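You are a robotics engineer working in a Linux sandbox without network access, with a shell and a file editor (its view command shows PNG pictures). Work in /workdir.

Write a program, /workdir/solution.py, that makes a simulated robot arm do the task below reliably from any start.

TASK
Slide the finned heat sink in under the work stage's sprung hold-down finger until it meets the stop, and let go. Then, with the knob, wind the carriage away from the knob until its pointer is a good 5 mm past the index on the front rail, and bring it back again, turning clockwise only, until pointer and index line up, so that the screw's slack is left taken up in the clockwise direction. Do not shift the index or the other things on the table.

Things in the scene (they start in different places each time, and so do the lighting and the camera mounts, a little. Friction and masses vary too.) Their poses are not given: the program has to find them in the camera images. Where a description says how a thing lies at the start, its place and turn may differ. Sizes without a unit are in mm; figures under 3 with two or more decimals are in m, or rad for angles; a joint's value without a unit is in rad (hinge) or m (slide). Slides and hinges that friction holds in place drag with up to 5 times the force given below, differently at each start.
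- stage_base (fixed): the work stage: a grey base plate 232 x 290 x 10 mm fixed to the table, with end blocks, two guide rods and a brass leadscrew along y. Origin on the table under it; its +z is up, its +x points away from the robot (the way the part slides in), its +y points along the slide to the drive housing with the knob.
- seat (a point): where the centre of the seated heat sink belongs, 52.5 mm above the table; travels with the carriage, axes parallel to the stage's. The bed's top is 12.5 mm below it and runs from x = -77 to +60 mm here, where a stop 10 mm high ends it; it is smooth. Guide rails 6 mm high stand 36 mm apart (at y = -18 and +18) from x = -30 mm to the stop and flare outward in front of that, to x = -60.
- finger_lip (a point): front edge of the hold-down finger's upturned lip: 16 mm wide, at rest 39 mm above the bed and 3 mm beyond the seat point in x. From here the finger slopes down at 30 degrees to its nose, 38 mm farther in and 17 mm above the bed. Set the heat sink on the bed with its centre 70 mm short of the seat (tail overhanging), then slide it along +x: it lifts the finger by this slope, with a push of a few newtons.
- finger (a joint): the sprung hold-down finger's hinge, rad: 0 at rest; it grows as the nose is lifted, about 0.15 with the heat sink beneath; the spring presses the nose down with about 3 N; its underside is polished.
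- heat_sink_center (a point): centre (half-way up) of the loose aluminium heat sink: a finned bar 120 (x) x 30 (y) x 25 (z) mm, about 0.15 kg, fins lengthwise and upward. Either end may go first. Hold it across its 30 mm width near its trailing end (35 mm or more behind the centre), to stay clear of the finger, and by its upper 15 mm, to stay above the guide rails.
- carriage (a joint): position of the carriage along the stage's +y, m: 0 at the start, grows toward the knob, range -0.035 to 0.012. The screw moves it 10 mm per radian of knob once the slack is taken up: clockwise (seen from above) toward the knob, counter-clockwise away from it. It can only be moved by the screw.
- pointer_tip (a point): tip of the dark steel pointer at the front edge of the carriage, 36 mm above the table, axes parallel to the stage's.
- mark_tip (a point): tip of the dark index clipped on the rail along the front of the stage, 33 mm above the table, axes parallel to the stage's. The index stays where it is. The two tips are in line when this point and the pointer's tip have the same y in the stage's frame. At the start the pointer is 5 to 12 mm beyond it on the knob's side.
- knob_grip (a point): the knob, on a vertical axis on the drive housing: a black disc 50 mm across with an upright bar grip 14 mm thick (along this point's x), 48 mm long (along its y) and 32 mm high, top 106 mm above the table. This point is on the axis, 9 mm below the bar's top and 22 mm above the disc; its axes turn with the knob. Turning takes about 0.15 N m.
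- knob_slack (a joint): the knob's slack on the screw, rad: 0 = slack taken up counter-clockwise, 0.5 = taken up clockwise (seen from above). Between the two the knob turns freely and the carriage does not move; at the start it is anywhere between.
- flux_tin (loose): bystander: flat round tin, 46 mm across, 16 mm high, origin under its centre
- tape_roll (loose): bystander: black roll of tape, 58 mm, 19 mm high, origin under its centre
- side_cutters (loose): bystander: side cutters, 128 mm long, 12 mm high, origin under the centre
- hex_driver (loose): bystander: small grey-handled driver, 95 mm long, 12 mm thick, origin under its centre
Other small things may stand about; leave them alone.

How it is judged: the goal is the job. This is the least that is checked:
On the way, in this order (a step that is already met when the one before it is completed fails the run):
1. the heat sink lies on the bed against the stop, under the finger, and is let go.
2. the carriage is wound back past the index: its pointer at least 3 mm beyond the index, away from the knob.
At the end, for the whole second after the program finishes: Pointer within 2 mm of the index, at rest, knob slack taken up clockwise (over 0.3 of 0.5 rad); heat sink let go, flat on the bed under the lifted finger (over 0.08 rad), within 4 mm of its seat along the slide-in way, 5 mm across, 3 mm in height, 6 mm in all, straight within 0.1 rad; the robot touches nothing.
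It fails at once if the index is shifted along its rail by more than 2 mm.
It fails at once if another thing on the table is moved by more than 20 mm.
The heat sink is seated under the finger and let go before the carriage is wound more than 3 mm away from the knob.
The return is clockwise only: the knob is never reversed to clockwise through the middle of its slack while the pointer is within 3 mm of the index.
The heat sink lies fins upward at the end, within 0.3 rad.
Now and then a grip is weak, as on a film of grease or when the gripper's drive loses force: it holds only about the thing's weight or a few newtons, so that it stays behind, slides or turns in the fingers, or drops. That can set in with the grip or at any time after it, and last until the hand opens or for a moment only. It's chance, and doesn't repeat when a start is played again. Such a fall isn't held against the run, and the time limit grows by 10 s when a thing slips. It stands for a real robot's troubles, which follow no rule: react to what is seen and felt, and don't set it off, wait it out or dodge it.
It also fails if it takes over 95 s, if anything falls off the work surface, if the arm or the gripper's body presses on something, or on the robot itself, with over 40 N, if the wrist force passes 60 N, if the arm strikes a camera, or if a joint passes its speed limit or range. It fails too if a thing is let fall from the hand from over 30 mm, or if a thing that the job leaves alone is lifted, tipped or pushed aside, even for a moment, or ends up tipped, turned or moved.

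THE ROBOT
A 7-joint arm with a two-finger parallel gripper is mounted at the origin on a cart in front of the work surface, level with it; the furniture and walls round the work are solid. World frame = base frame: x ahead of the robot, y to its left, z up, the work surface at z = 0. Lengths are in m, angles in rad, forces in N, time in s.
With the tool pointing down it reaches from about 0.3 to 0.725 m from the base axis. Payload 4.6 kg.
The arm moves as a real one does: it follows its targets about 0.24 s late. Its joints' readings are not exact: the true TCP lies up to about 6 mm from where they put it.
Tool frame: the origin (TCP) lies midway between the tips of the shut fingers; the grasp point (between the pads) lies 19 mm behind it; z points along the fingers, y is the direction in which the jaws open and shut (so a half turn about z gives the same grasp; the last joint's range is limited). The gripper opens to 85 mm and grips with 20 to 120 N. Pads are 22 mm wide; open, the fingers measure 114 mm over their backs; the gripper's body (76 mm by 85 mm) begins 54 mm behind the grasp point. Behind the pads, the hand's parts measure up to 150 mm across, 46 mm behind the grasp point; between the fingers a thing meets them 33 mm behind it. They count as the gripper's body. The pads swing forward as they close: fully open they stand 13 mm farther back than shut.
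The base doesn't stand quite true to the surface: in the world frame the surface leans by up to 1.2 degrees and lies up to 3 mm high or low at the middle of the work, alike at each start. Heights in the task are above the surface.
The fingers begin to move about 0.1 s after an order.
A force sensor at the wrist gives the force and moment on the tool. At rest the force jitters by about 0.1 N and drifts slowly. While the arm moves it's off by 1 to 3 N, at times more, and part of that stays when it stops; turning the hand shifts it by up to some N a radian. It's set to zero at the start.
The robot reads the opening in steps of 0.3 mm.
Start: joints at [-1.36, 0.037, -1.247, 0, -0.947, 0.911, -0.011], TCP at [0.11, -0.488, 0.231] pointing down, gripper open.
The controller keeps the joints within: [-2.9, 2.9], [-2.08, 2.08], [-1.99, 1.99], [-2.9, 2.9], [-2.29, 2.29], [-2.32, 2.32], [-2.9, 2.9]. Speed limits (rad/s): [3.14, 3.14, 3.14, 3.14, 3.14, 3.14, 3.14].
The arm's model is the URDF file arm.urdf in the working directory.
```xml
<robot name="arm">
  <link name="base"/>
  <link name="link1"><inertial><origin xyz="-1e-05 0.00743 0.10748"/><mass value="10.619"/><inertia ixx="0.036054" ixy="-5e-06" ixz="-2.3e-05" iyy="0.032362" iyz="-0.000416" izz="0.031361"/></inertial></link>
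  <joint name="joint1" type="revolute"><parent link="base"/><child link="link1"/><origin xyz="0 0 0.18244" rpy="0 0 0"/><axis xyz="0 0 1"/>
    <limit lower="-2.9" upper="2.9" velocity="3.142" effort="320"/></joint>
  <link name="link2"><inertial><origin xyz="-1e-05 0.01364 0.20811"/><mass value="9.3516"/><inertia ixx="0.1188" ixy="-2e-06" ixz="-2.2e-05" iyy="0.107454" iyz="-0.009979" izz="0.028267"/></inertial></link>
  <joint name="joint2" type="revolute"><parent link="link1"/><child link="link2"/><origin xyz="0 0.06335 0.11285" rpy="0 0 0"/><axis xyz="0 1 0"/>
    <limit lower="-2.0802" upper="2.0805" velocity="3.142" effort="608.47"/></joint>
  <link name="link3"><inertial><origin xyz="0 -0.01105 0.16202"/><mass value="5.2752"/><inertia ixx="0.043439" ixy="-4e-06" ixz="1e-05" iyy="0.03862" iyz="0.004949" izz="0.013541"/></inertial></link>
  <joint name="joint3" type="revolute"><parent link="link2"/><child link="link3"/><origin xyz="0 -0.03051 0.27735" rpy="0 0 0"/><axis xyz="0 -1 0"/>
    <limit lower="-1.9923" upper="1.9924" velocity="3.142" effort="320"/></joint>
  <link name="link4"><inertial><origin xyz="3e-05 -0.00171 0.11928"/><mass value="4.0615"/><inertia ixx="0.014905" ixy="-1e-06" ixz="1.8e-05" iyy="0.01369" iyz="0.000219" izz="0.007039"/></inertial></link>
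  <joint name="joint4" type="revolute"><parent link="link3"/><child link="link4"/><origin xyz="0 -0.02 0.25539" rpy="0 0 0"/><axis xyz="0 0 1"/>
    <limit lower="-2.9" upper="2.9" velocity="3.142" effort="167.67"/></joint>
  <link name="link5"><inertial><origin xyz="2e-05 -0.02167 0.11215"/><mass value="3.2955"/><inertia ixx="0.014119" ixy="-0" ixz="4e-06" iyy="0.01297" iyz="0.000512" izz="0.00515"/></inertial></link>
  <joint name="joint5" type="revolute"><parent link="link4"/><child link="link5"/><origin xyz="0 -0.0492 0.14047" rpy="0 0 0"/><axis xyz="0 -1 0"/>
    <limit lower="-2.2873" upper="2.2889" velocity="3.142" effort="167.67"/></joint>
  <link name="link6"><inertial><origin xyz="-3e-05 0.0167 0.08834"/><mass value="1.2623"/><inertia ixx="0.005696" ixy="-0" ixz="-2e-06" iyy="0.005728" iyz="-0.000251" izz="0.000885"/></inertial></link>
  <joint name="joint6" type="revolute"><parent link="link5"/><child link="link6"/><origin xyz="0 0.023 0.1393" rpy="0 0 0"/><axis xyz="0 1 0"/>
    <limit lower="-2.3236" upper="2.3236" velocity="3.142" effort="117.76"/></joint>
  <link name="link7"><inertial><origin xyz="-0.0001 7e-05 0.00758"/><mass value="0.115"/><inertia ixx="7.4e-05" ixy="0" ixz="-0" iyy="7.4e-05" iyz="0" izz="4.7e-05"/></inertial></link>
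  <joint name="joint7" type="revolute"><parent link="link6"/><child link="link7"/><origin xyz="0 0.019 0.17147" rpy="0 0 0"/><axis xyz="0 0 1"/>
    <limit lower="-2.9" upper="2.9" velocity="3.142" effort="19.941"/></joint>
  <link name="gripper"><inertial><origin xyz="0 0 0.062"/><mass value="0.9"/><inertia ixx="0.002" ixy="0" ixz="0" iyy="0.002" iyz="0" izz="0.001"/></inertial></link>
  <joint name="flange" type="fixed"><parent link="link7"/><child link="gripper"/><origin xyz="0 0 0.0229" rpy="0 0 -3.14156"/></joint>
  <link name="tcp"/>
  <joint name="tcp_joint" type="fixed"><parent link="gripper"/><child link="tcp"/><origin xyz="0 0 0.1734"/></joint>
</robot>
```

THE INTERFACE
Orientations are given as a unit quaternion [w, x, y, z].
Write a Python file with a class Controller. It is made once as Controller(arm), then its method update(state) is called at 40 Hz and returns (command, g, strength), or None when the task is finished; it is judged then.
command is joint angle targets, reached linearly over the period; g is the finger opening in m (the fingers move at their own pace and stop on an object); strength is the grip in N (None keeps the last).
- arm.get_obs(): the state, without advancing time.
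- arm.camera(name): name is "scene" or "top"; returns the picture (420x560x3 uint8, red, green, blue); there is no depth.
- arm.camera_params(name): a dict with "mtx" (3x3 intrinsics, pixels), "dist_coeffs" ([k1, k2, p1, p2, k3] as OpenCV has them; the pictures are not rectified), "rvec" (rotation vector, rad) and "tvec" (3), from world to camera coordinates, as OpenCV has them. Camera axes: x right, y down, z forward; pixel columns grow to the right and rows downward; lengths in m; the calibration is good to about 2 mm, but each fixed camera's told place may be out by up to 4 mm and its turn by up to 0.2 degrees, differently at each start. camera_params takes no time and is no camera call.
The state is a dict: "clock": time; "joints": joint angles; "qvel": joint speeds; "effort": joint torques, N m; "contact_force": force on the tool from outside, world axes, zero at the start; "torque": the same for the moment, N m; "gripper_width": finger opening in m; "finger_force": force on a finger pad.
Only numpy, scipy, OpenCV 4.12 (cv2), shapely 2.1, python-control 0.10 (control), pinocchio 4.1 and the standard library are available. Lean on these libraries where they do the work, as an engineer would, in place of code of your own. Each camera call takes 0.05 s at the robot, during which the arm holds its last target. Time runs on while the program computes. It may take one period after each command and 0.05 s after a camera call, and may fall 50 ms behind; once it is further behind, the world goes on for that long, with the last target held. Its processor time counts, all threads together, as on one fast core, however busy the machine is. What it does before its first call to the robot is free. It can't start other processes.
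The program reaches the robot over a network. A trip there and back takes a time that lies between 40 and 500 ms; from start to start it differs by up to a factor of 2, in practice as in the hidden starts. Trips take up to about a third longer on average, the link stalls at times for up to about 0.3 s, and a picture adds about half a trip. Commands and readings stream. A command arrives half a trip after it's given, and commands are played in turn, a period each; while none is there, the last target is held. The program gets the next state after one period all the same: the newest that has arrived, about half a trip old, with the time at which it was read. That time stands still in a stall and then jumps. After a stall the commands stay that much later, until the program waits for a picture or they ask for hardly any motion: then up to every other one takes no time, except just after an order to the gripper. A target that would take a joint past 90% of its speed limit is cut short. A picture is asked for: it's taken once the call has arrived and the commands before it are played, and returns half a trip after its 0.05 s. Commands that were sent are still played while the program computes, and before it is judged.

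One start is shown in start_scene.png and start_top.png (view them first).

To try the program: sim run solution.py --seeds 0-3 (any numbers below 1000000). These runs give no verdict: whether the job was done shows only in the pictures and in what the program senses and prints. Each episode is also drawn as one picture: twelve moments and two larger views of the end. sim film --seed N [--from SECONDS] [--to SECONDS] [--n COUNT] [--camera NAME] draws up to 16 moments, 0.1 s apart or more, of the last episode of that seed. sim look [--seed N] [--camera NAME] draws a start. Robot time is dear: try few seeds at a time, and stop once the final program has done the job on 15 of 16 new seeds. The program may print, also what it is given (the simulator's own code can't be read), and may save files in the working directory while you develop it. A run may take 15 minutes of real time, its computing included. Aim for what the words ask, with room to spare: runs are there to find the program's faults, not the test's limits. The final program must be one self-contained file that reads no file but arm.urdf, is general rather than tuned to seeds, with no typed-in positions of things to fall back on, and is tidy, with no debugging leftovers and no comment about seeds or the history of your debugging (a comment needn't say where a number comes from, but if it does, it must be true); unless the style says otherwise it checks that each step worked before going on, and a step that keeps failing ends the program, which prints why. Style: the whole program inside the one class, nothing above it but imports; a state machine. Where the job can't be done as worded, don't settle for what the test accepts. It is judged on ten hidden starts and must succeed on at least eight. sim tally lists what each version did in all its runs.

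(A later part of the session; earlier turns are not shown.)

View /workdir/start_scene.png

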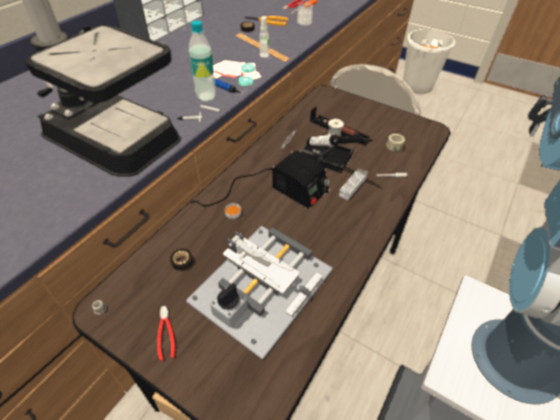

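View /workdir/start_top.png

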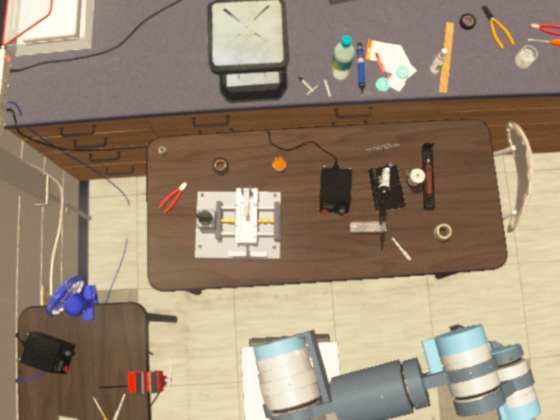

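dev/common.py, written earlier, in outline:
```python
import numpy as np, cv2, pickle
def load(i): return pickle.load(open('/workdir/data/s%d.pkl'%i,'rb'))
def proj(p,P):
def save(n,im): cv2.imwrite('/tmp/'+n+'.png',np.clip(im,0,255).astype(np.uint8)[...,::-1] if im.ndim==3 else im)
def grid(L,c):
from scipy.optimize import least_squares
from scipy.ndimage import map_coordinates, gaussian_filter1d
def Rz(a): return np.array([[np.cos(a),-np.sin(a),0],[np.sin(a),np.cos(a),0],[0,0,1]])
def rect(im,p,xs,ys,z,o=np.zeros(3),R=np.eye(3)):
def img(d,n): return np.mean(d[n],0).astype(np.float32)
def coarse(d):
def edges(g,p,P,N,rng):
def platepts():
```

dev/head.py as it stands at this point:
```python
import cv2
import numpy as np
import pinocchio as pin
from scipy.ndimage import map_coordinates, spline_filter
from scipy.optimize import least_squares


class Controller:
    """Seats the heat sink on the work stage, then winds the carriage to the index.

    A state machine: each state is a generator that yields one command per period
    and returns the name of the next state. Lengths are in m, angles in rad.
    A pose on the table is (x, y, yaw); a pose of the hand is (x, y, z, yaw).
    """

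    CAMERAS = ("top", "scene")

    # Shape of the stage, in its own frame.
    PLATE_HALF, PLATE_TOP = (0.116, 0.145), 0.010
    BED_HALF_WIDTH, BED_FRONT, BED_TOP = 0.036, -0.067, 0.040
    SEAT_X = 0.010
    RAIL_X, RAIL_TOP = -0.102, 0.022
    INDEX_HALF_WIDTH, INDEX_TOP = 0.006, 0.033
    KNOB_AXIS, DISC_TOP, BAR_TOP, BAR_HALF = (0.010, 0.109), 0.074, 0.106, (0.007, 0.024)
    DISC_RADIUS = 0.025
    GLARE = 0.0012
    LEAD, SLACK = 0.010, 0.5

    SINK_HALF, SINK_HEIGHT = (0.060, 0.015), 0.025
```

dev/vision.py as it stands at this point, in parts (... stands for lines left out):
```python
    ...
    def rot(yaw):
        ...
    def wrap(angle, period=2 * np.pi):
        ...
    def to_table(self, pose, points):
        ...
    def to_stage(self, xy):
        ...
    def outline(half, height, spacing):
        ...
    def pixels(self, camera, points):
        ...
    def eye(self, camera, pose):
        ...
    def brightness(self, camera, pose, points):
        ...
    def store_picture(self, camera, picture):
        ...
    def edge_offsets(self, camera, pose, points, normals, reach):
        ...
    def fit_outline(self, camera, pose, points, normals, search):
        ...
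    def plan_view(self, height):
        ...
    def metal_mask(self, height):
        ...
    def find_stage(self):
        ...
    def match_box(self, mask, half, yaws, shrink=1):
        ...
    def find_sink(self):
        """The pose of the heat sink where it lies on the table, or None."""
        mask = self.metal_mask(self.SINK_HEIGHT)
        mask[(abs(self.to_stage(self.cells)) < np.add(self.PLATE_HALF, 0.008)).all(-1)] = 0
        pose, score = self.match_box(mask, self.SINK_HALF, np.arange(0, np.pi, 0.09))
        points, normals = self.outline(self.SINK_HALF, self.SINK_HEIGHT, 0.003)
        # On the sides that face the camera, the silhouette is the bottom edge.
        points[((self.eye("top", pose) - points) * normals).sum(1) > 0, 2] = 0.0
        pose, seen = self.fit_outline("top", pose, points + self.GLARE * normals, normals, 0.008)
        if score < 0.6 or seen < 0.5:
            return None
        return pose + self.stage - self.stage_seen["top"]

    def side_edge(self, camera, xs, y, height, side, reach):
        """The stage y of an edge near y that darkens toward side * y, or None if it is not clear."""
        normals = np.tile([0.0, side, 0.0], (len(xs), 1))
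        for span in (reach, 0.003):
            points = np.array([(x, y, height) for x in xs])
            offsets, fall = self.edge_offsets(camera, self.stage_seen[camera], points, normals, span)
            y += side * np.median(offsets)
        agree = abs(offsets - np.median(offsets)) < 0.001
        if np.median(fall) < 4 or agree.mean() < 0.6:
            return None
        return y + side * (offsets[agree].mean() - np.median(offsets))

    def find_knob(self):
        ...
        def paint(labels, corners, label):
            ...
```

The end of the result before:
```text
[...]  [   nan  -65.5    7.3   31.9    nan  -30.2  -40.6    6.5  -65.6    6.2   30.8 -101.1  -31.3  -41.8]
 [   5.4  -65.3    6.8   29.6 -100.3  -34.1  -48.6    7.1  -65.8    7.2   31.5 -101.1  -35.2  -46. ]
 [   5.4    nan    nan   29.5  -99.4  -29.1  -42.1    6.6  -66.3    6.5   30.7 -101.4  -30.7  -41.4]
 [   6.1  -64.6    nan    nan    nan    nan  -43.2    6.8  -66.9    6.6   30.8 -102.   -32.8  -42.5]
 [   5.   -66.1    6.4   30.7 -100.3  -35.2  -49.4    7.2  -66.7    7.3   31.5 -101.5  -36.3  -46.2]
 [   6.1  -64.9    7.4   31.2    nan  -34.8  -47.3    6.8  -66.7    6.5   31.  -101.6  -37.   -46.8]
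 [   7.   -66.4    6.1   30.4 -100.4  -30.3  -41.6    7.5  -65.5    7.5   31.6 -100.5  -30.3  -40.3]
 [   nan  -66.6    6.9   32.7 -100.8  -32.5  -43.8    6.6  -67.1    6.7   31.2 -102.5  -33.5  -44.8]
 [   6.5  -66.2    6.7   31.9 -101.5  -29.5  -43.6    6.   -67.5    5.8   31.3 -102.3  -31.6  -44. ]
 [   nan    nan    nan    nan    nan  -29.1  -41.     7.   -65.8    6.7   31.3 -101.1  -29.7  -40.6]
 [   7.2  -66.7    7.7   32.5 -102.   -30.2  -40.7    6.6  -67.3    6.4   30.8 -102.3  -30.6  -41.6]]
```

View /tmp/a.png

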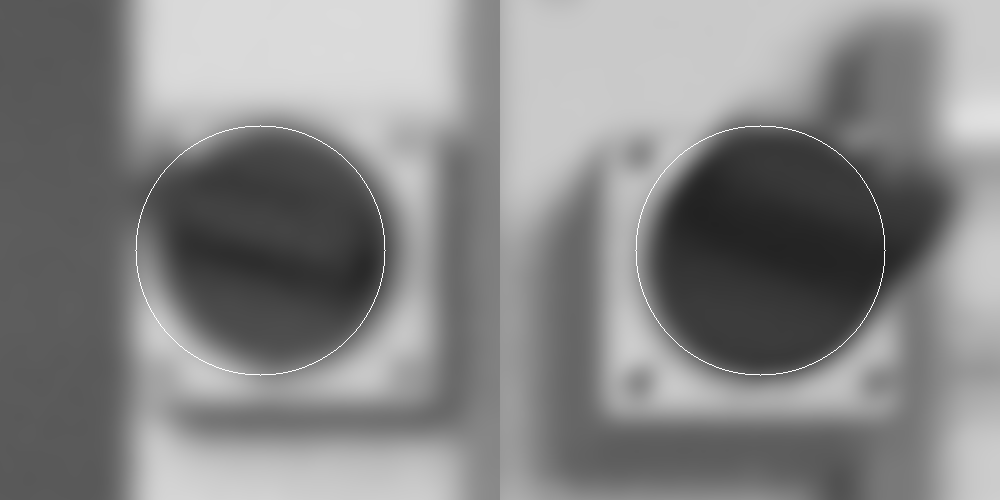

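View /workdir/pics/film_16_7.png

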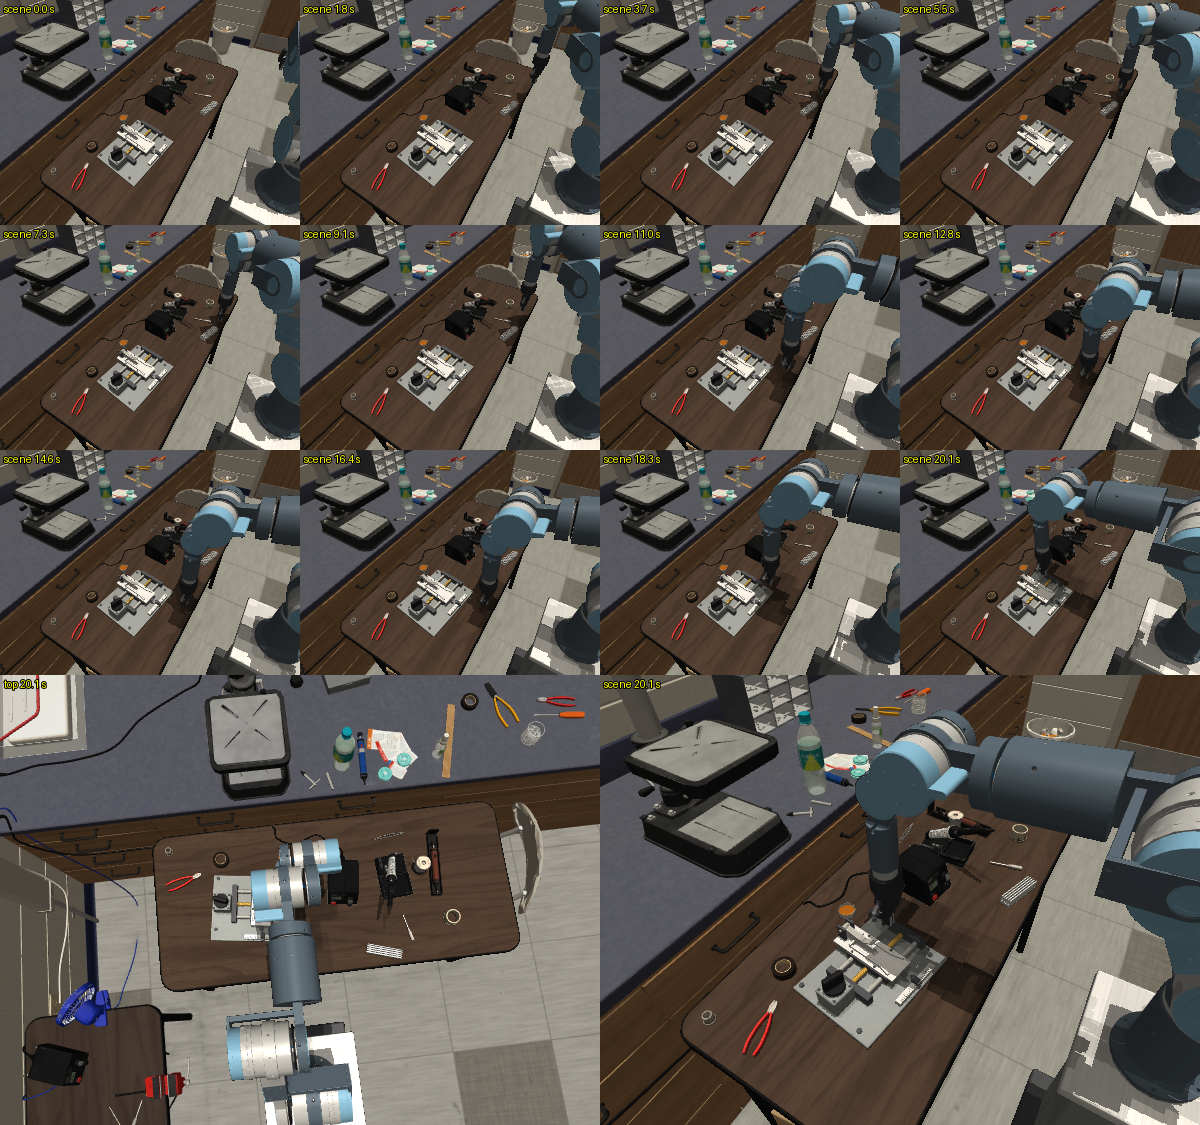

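```bash
cd /workdir/dev; cat > head.py <<'E'
import cv2
import numpy as np
import pinocchio as pin
from scipy.ndimage import map_coordinates, spline_filter
from scipy.optimize import least_squares


class Controller:
    """Seats the heat sink on the work stage, then winds the carriage to the index.

    A state machine: each state is a generator that yields once per period and returns
    the next state. Everything is in the table frame (the world frame, leaned to the work
    surface). A thing's pose is (x, y, yaw); the hand's pose is (x, y, z, yaw).
    """

    PERIOD = 0.025
    CAMERAS = ("top", "scene")

    # The work surface: its slopes along x and y, and its height below the base axis.
    TABLE_SLOPE, TABLE_HEIGHT = (0.0205, 0.002), -0.0097
    # Where the joints put the TCP, less where it is.
    HAND_BIAS = np.array([0.0, 0.0, 0.003])

    # Shape of the stage, in its own frame.
    PLATE_HALF, PLATE_TOP = (0.116, 0.145), 0.010
    BED_HALF_WIDTH, BED_TOP, SEAT_X = 0.036, 0.040, 0.010
    RAIL_X, RAIL_ENDS, RAIL_TOP = -0.102, (-0.100, 0.030), 0.022
    INDEX_HALF_WIDTH, INDEX_TOP = 0.006, 0.033
    KNOB_AXIS, DISC_RADIUS, DISC_TOP = (0.010, 0.105), 0.025, 0.074
    BAR_HALF, BAR_TOP = (0.007, 0.024), 0.106
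    LEAD, SLACK = 0.010, 0.5

    SINK_HALF, SINK_HEIGHT = (0.060, 0.015), 0.025
    GRIP_BACK, GRIP_HEIGHT = 0.041, 0.011   # fingertips: behind the sink's centre, above its base
    CARRY_HEIGHT = 0.056                    # of the sink's base
    ENTRY = -0.110                          # sink centre from the seat, with its nose in the flare
    OVERTRAVEL = 0.0075                     # how far the pointer is wound past the index

    CELL = 0.002                            # grid of the map of the work area
    GLARE = 0.0006                          # pale things look this much bigger all round

    class Failure(Exception):
        """The job cannot be finished."""

    def __init__(self, arm):
        self.arm = arm
        self.model = pin.buildModelFromUrdf("arm.urdf")
        self.data = self.model.createData()
        self.tcp = self.model.getFrameId("tcp")
        self.table = pin.SE3(pin.rpy.rpyToMatrix(self.TABLE_SLOPE[1], -self.TABLE_SLOPE[0], 0.0),
                             np.array([0.0, 0.0, self.TABLE_HEIGHT]))
        self.cells = np.moveaxis(np.mgrid[0.3:0.82:self.CELL, -0.6:0.6:self.CELL], 0, -1)
        self.lenses = {name: arm.camera_params(name) for name in self.CAMERAS}
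        self.mounts = {name: (pin.SE3(cv2.Rodrigues(lens["rvec"])[0], lens["tvec"]) * self.table).inverse()
                       for name, lens in self.lenses.items()}
        self.pictures, self.splines, self.tries = {}, {}, {}
        self.joints = None
        self.opening, self.strength = 0.085, 40.0
        self.state = self.survey()

    def update(self, obs):
        self.obs = obs
        if self.joints is None:
            self.joints = self.posture = np.array(obs["joints"])
            self.target = self.hand_pose(self.joints)
        self.hand = self.hand_pose(obs["joints"])
        self.force = obs["contact_force"] @ self.table.rotation
        self.moment = obs["torque"] @ self.table.rotation
        while self.state is not None:
            try:
                next(self.state)
                return self.solve_joints(), self.opening, self.strength
            except StopIteration as finished:
                self.state = finished.value
            except self.Failure as reason:
                print(f"Giving up: {reason}.")
                self.state = None
        return None

    def count_try(self, step, limit):
        self.tries[step] = self.tries.get(step, 0) + 1
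        if self.tries[step] > limit:
            raise self.Failure(f"could not {step} in {limit} tries")

E
cat > vision2.py <<'E'

    def bed_edges(self, camera, near, reach):
        """The bed's centre line as given by each of its four corners (nan where hidden)."""
        found = []
        for xs in (np.linspace(-0.062, -0.046, 9), np.linspace(0.080, 0.116, 13)):
            for side in (1, -1):
                half = side * (self.BED_HALF_WIDTH + self.GLARE)
                found.append(self.side_edge(camera, xs, near + half, self.BED_TOP, side, reach) - half)
        return np.array(found)

    def stripe(self, x, height, half_width, sign):
        """The stage y of the pale (sign 1) or dark (-1) stripe that crosses the stage at x."""
        ys = np.arange(self.RAIL_ENDS[0] + 0.02, self.RAIL_ENDS[1] - 0.02, 0.001)

        def row(offset):
            return self.brightness("scene", self.stage_seen["scene"], [(x, y + offset, height) for y in ys])

        steps = [sign * (row(side * (half_width - 0.004)) - row(side * (half_width + 0.004)))
                 for side in (1, -1)]
        return ys[(np.min(steps, 0) + np.mean(steps, 0)).argmax()]

    def find_index(self):
        """The index's stage y from its edges on the pale rail, or nan."""
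        near = self.stripe(self.RAIL_X, self.RAIL_TOP, self.INDEX_HALF_WIDTH + 0.003, -1) + 0.003
        found = []
        for camera, stage in self.stage_seen.items():
            eye = self.eye(camera, stage) - [self.RAIL_X, near, 0.0]
            for side in (1, -1):
                height = self.RAIL_TOP if side * eye[1] > 0 else self.INDEX_TOP
                xs = self.RAIL_X + np.linspace(-0.004, 0.004, 7) + (height - self.RAIL_TOP) * eye[0] / eye[2]
                half = side * (self.INDEX_HALF_WIDTH - self.GLARE)
                found.append(self.side_edge(camera, xs, near + half, height, -side, 0.007) - half)
        self.say("index", near * 1e3, np.array(found) * 1e3)  # DEV
        return np.nanmedian(found) if np.isfinite(found).sum() > 1 else np.nan

    def find_obstacles(self):
        """Points above the table that look dark to both cameras: the tall bench equipment."""
        off_stage = (abs(self.to_stage(self.cells[::2, ::2])) > np.add(self.PLATE_HALF, 0.03)).any(-1)
        cells = self.cells[::2, ::2][off_stage]
        points = np.concatenate([np.insert(cells, 2, z, axis=1) for z in np.arange(0.04, 0.26, 0.008)])
        for camera in self.CAMERAS:
            red = self.pictures[camera][..., 0]
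            table = np.median(map_coordinates(red, self.pixels(camera, np.insert(cells, 2, 0, axis=1)).T[::-1], order=0))
            darkest = cv2.erode(red, np.ones((2, 2)))
            seen = map_coordinates(darkest, self.pixels(camera, points).T[::-1], order=0, cval=255)
            points = points[seen < 0.7 * table]
        return points

E
sed -i 's/or None if it is not clear/or nan if it is not clear/; /agree.mean() < 0.6/{n;s/None/np.nan/}' vision.py
cat > motion.py <<'E'
    # -------------------------------------------------------------------- motion

    def tcp_frame(self, joints):
        pin.framesForwardKinematics(self.model, self.data, joints)
        return self.data.oMf[self.tcp]

    def hand_pose(self, joints):
        frame = self.table.actInv(self.tcp_frame(joints))
        rough = joints[0] - joints[6]
        yaw = rough + self.wrap(np.arctan2(frame.rotation[1, 0], frame.rotation[0, 0]) - rough)
        return np.append(frame.translation - self.HAND_BIAS, yaw)

    def solve_joints(self):
        """Joint angles for the target pose, keeping the arm's shape near its start posture."""
        goal = self.table * pin.SE3(pin.rpy.rpyToMatrix(np.pi, 0.0, self.target[3]),
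                                    self.target[:3] + self.HAND_BIAS)
        for pull in (0.1, 0.0, 0.0):
            frame = self.tcp_frame(self.joints)
            error = np.append(goal.translation - frame.translation,
                              pin.log3(goal.rotation @ frame.rotation.T))
            jacobian = pin.computeFrameJacobian(self.model, self.data, self.joints, self.tcp,
                                                pin.LOCAL_WORLD_ALIGNED)
            drift = pull * (self.posture - self.joints) * [0, 1, 1, 1, 1, 1, 0]
            self.joints = self.joints + drift + np.linalg.pinv(jacobian) @ (error - jacobian @ drift)
        return self.joints

    @staticmethod
    def wrist_angle(pose):
        """About where the last joint stands at a hand pose."""
        return np.arctan2(pose[1], pose[0]) - pose[3]

    def wait(self, seconds):
        until = self.obs["clock"] + seconds
        while self.obs["clock"] < until:
            yield

    def ramp(self, seconds):
        """Fractions from 0 to 1, one a period, that start and end smoothly."""
        u = np.linspace(0, 1, int(seconds / self.PERIOD) + 2)[1:]
        return u ** 3 * (10 - 15 * u + 6 * u ** 2)

    def move(self, goal, speed=0.25):
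        start, way = self.target.copy(), goal - self.target
        for done in self.ramp(0.4 + max(np.linalg.norm(way[:3]) / speed, abs(way[3]) / 1.1)):
            self.target = start + done * way
            yield

    def rise(self, height):
        yield from self.move(np.array([*self.target[:2], height, self.target[3]]))

    def settle(self):
        """Waits until the hand has caught up with its target."""
        until = self.obs["clock"] + 1.5
        while (abs(self.hand - self.target) > [0.0003, 0.0003, 0.0003, 0.005]).any() and self.obs["clock"] < until:
            yield

    def tare(self):
        """Takes the wrist's present readings as its zero."""
        yield from self.settle()
        readings = []
        for _ in self.wait(0.25):
            readings.append((self.force, self.moment))
            yield
        self.force_zero, self.moment_zero = np.mean(readings, 0)

    def set_fingers(self, opening, strength=None):
        """Orders the fingers and waits until they have stopped."""
        self.opening, self.strength = opening, strength or self.strength
        yield from self.wait(0.5)
        width = np.inf
        while abs(self.obs["gripper_width"] - width) > 0.0004:
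            width = self.obs["gripper_width"]
            yield from self.wait(0.15)

    def look(self, cameras):
        for camera in cameras:
            self.store_picture(camera, self.arm.camera(camera))
        yield

    def holding(self, sink, base):
        """The hand's pose when it holds the sink at a pose, its base at a height."""
        return np.append(self.to_table(sink, [-self.GRIP_BACK, 0.0, base + self.GRIP_HEIGHT]), sink[2])

    def on_bed(self, along):
        """The pose of a sink on the bed, its centre this far from the seat."""
        return np.append(self.to_table(self.stage, [self.SEAT_X + along, self.bed_y, 0.0])[:2], self.stage[2])

    def clearance(self, poses):
        """The least gap between the hand and the obstacles on a way through some poses."""
        least = 1.0
        for start, end in zip(poses, poses[1:]):
            for pose in np.linspace(start, end, 2 + int(np.linalg.norm((end - start)[:3]) / 0.02)):
                points = self.obstacles - pose[:3]
                points = points[(points[:, 2] > -0.02) & (abs(points[:, :2]).max(1) < 0.13)] @ self.rot(pose[3])
                fingers = np.linalg.norm(np.maximum(abs(points[:, :2]) - (0.02, 0.07), 0), axis=1)
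                wrist = np.linalg.norm(points[:, :2], axis=1) - 0.05
                gaps = np.minimum(np.hypot(fingers, np.maximum(points[:, 2] - 0.12, 0)),
                                  wrist + np.maximum(0.07 - points[:, 2], 0))
                least = gaps.min(initial=least)
        return least

    def plan_pick(self, sink):
        """Chooses the end to hold and the way to it; returns the sink's pose, nose ahead, and the way."""
        entry, plans = self.on_bed(self.ENTRY), []
        for half_turns in (-1, 0, 1):
            turn = self.wrap(sink[2] - entry[2], np.pi) + half_turns * np.pi
            pose = np.append(sink[:2], entry[2] + turn)
            above = self.holding(pose, 0.04)
            if abs(self.wrist_angle(above)) > 2.7:
                continue
            carry = [self.holding(p, self.CARRY_HEIGHT) for p in np.linspace(pose, entry, 6)]
            carry_gap = self.clearance([self.holding(pose, 0.0), *carry])
            for detour in (0.0, 0.08):
                way = [above - [detour, 0, 0, 0], above] if detour else [above]
                gaps = np.minimum([carry_gap, self.clearance([self.target, *way])], 0.035)
                self.say("plan", turn, detour, gaps * 1e3)  # DEV
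                plans.append((gaps.sum() - 0.003 * abs(turn) - 0.02 * detour, pose, way))
        return max(plans, key=lambda plan: plan[0])[1:]

E
cat > states.py <<'E'
    # -------------------------------------------------------------------- states

    def survey(self):
        self.count_try("find the stage, its bed and its index", 3)
        yield from self.look(self.CAMERAS)
        self.stage_seen = self.find_stage()
        if self.stage_seen is None:
            return self.survey()
        self.stage = 0.4 * self.stage_seen["top"] + 0.6 * self.stage_seen["scene"]
        near = self.stripe(-0.056, self.BED_TOP, self.BED_HALF_WIDTH, 1)
        self.bed_start = {camera: self.bed_edges(camera, near, 0.004) for camera in self.CAMERAS}
        self.bed_y = np.nanmedian(list(self.bed_start.values()))
        self.index_y = self.find_index()
        self.knob_yaw = self.stage[2] + self.find_knob() + np.pi / 2
        self.obstacles = self.find_obstacles()
        self.say("stage", self.stage * 1e3, "bed", self.bed_y * 1e3, "gap", (self.bed_y - self.index_y) * 1e3)  # DEV
        return self.pick()

    def pick(self):
        sink = self.find_sink()
        sink, way = self.plan_pick(sink)
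        self.opening = 0.058
        for pose in way:
            yield from self.move(pose)
        yield from self.move(self.holding(sink, 0.0), 0.08)
        yield from self.tare()
        yield from self.set_fingers(0.0, 80)
        return self.carry(sink)

    def carry(self, sink):
        yield from self.move(self.holding(sink, self.CARRY_HEIGHT), 0.08)
        yield from self.tare()
        yield from self.look(["scene"])
        entry = self.on_bed(self.ENTRY)
        for done in self.ramp(3.5):
            self.target = self.holding(sink + done * (entry - sink), self.CARRY_HEIGHT)
            yield
        yield from self.tare()
        yield from self.look(self.CAMERAS)
        return self.set_down()

    def set_down(self):
        level = self.BED_TOP + self.GRIP_HEIGHT
        yield from self.rise(level + 0.007)
        yield from self.tare()
        while self.force[2] - self.force_zero[2] < 2.5 and self.target[2] > level - 0.006:
            self.target[2] = max(self.target[2] - 0.006 * self.PERIOD, self.hand[2] - 0.002)
            yield
        self.say("touch", (self.hand[2] - level) * 1e3)
        self.target[2] = self.hand[2] + 0.001
        return self.slide()

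    def slide(self):
        axes = self.rot(self.stage[2])
        seated = self.holding(self.on_bed(0.0), self.BED_TOP)
        while True:
            force = (self.force - self.force_zero) @ axes
            at, aim = (self.hand - seated)[:3] @ axes, (self.target - seated)[:3] @ axes
            if force[0] < -12 or at[0] > 0.01:
                break
            speed, lead = (0.012, 0.005) if aim[0] < -0.085 else (0.03, 0.012) if aim[0] < -0.008 else (0.005, 0.0015)
            aim[0] = min(aim[0] + speed * self.PERIOD / (1 + (force[1] / 4) ** 2), max(aim[0], at[0] + lead))
            aim[1] += 0.0005 * (force[1] - np.clip(force[1], -1.5, 1.5)) * self.PERIOD
            self.target[:3] = seated[:3] + axes @ aim
            yield
        self.say("stop", at * 1e3)
        self.target[:3] = seated[:3] + axes @ [at[0], *aim[1:]]
        yield from self.wait(0.4)
        yield from self.set_fingers(0.05)
        yield from self.look(["scene"])
        yield from self.rise(0.14)
        yield from self.settle()
        yield from self.look(["scene"])
        return self.take_knob()

    def comply(self):
        push = (self.force - self.force_zero)[:2]
        size = np.linalg.norm(push)
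        self.target[:2] += 0.00015 * push * max(0, 1 - 3 / (size + 1e-9)) * self.PERIOD
        return size

    def take_knob(self):
        pose = np.append(self.to_table(self.stage, [*self.KNOB_AXIS, 0.14]), self.knob_yaw)
        pose[3] += np.pi * np.round((self.wrist_angle(pose) - 1.2) / np.pi)
        self.opening = 0.045
        yield from self.move(pose)
        yield from self.settle()
        yield from self.look(self.CAMERAS)
        yield from self.rise(self.DISC_TOP + 0.008)
        yield from self.tare()
        self.strength, self.opening = 20, 0.034
        while self.opening > 0.011:
            self.opening -= 0.01 * self.PERIOD / (1 + (self.comply() / 5) ** 2)
            yield
        self.strength, self.opening = 80, 0.0
        for _ in self.wait(1):
            self.comply()
            yield
        self.say("knob", (self.target - pose) * 1e3)
        self.kp = pose
        return self.wind()

    def turn(self, angle):
        goal = self.target[3] + angle
        while self.target[3] != goal:
            step = 0.6 * self.PERIOD / (1 + (self.comply() / 15) ** 2)
            self.target[3] = np.clip(goal, self.target[3] - step, self.target[3] + step)
            yield
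        for _ in self.wait(0.8):
            self.comply()
            yield
        yield from self.look(self.CAMERAS)
        self.say("turned", (self.target - self.kp) * 1e3)

    def wind(self):
        gap = self.bed_y - self.index_y
        yield from self.turn((gap + self.OVERTRAVEL) / self.LEAD + 0.25)
        yield from self.turn(-self.SLACK - self.OVERTRAVEL / self.LEAD)
        yield from self.set_fingers(0.045)
        yield from self.rise(0.14)
        yield from self.move(np.array([0.33, -0.12, 0.2, self.target[3] - 0.7]))
        yield from self.settle()
        yield from self.look(self.CAMERAS)
E
cat > tail.py <<'E'


import pickle, time
np.set_printoptions(precision=2, suppress=True, linewidth=170)
Base = Controller
class Controller(Base):
    def __init__(s, arm):
        s.log=[];s.names=[];s.pics=[];s.last=None;s.id=time.time_ns()//1000%10**7
        Base.__init__(s, arm);print('ID',s.id)
    def say(s,*a): print('%.1f'%s.obs['clock'],*[round(float(x),3) if isinstance(x,float) else x for x in a])
    def store_picture(s,c,p):
        s.pics.append((s.obs['clock'],c,p,s.hand.copy(),s.last));Base.store_picture(s,c,p)
    def update(s,o):
        r=Base.update(s,o);n=s.state.__name__ if s.state else 'end'
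        s.log.append(np.r_[o['clock'],s.target,s.hand,s.force,s.moment,o['gripper_width'],o['finger_force'],s.opening,o['joints']])
        if n!=s.last:
            s.last=n;s.names.append((o['clock'],n));s.say('>>',n)
            pickle.dump({k:(np.array(v) if k=='log' else v) for k,v in s.__dict__.items() if k in('log','names','pics','lenses','stage','stage_seen','bed_y','index_y','bed_start','obstacles')},open('data/r%d.pkl'%s.id,'wb'))
        return r
E
cat > build.sh <<'E'
cd /workdir/dev
cat head.py vision.py vision2.py motion.py states.py > full.py
cat full.py tail.py > run.py
grep -v '# DEV$' full.py > ../solution.py
E
sh build.sh; cd ..; sim run dev/run.py --seeds 0-1
```

```text
seed 0: stopped at 95.01 s: out of time (95.01 s, 0.82 s of it while the program computed)
  peaks (forces smoothed over 0.04 s; joint_speed as a share of its limit): {'wrist_N': 21.14, 'joint_speed': 0.33}
  printed:
    ID 6831202
    0.0 >> survey
    0.4 index -39.0 [-39.82 -39.46 -40.04 -39.9 ]
    0.4 stage [ 566.22   87.15 -244.73] bed -30.253 gap 9.606
    0.4 plan -1.452 0.0 [ 8.78 14.71]
    0.4 plan -1.452 0.08 [ 8.78 14.71]
    0.4 plan 1.69 0.0 [0. 0.]
    0.4 plan 1.69 0.08 [0. 0.]
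    0.4 >> pick
    5.9 >> carry
    12.6 >> set_down
    15.4 touch 0.11
    15.4 >> slide
seed 1: stopped at 105.01 s: out of time (105.01 s, 0.97 s of it while the program computed)
  peaks (forces smoothed over 0.04 s; joint_speed as a share of its limit): {'wrist_N': 25.48, 'joint_speed': 0.27}
  printed:
    ID 6829474
    0.0 >> survey
    0.3 index -38.0 [-37.4  -37.61 -36.74 -38.71]
    0.3 stage [552.2  195.36 223.55] bed -29.981 gap 7.525
    0.3 plan -3.006 0.0 [-42.25 -48.63]
    0.3 plan -3.006 0.08 [-42.25 -48.08]
    0.3 plan 0.135 0.0 [ 26.05 -48.47]
    0.3 plan 0.135 0.08 [ 26.05 -48.51]
    0.3 >> pick
    6.1 >> carry
    12.8 >> set_down
    16.6 touch 3.43
    16.6 >> slide
seed 0 drawn, picture: /workdir/pics/film_18_0.png
seed 1 drawn, picture: /workdir/pics/film_18_1.png
2 run
```

```bash
cd /workdir/dev; cat > pl.py <<'E'
import sys;from common import *
import matplotlib.pyplot as P
d=pickle.load(open('/workdir/data/r%s.pkl'%sys.argv[1],'rb'));L=d['log'];a0,a1=map(float,sys.argv[2:4]);L=L[(L[:,0]>=a0)&(L[:,0]<=a1)];t=L[:,0]
R=Rz(d['stage'][2]);f,a=P.subplots(6,1,figsize=(15,12),sharex=True)
o=np.r_[d['stage'][:2],0]
a[0].plot(t,(L[:,5:8]-o)@R*1e3);a[0].plot(t,L[:,8]*100,'k');a[1].plot(t,(L[:,1:4]-L[:,5:8])@R*1e3);a[1].set_ylim(-4,4)
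a[2].plot(t,L[:,9:12]@R);a[3].plot(t,L[:,12:15]@R);a[4].plot(t,L[:,[15,17]]*1e3);a[5].plot(t,L[:,16])
if len(sys.argv)>4:a[3].set_ylim(-float(sys.argv[4]),float(sys.argv[4]))
for x,n in zip(a,['pos','lead','F','M','width','finger']):
    x.grid();x.set_ylabel(n)
    for tt,nn in d['names']:
        if a0<=tt<=a1:x.axvline(tt,c='m',lw=.5)
P.tight_layout();P.savefig('/tmp/p.png',dpi=85)
E
python3 pl.py 6829474 0 17 .25; cp /tmp/p.png /tmp/a.png;python3 pl.py 6831202 0 17 .25
python3 -c "
from common import *
import matplotlib.pyplot as P
f,a=P.subplots(1,2,figsize=(14,5))
for x,i in zip(a,(6829474,6831202)):
  o=pickle.load(open('../data/r%d.pkl'%i,'rb'))['obstacles'];P.colorbar(x.scatter(-o[:,1],o[:,0],c=o[:,2],s=3))
P.savefig('/tmp/b.png',dpi=80)"
```

View /tmp/a.png

View /tmp/p.png

View /tmp/b.png

View /workdir/pics/film_18_1.png

View /workdir/pics/film_18_0.png

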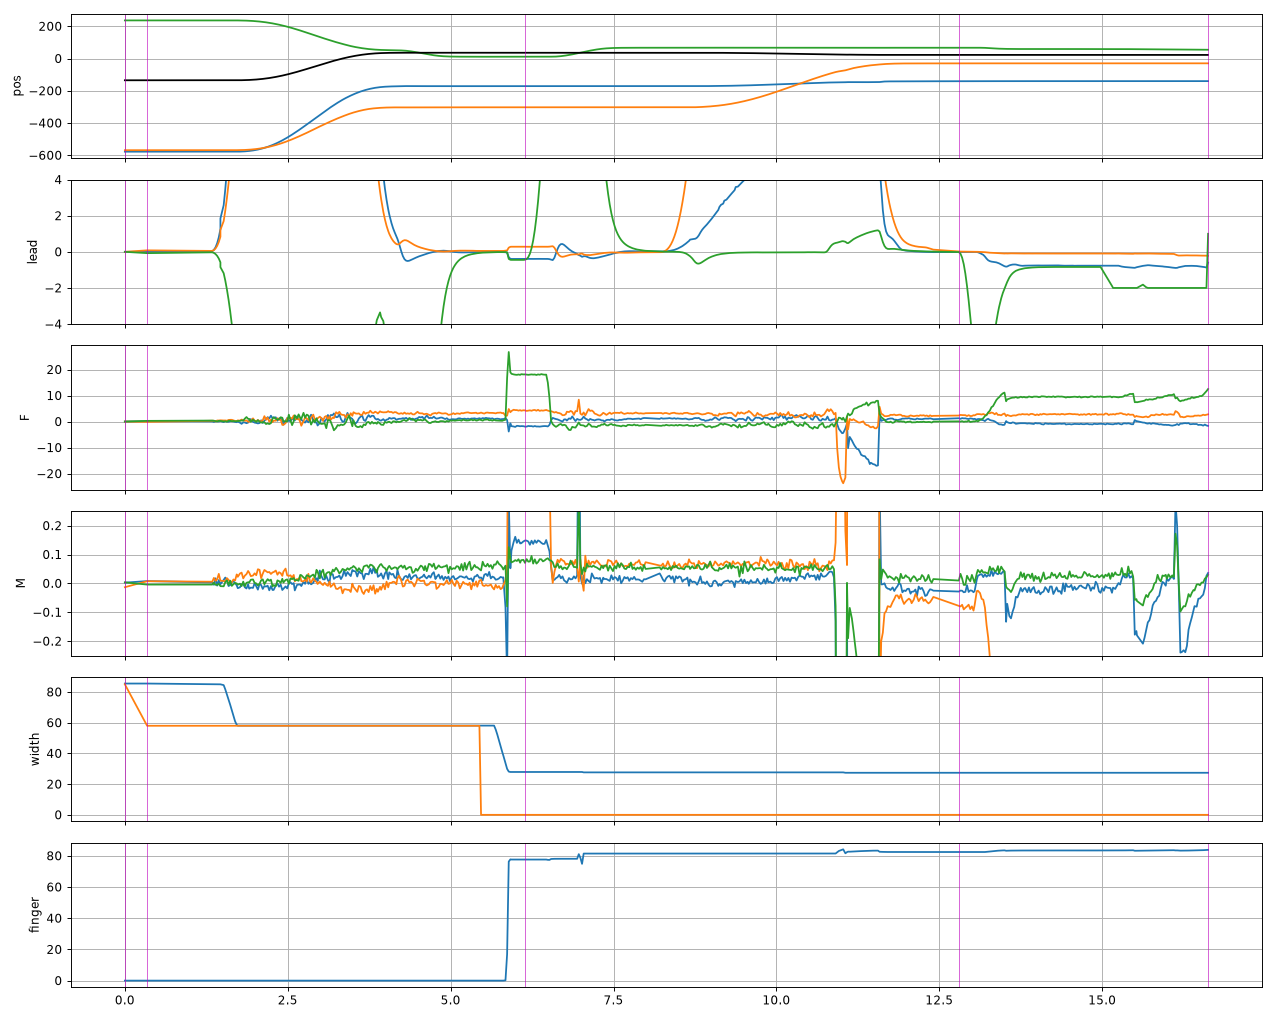

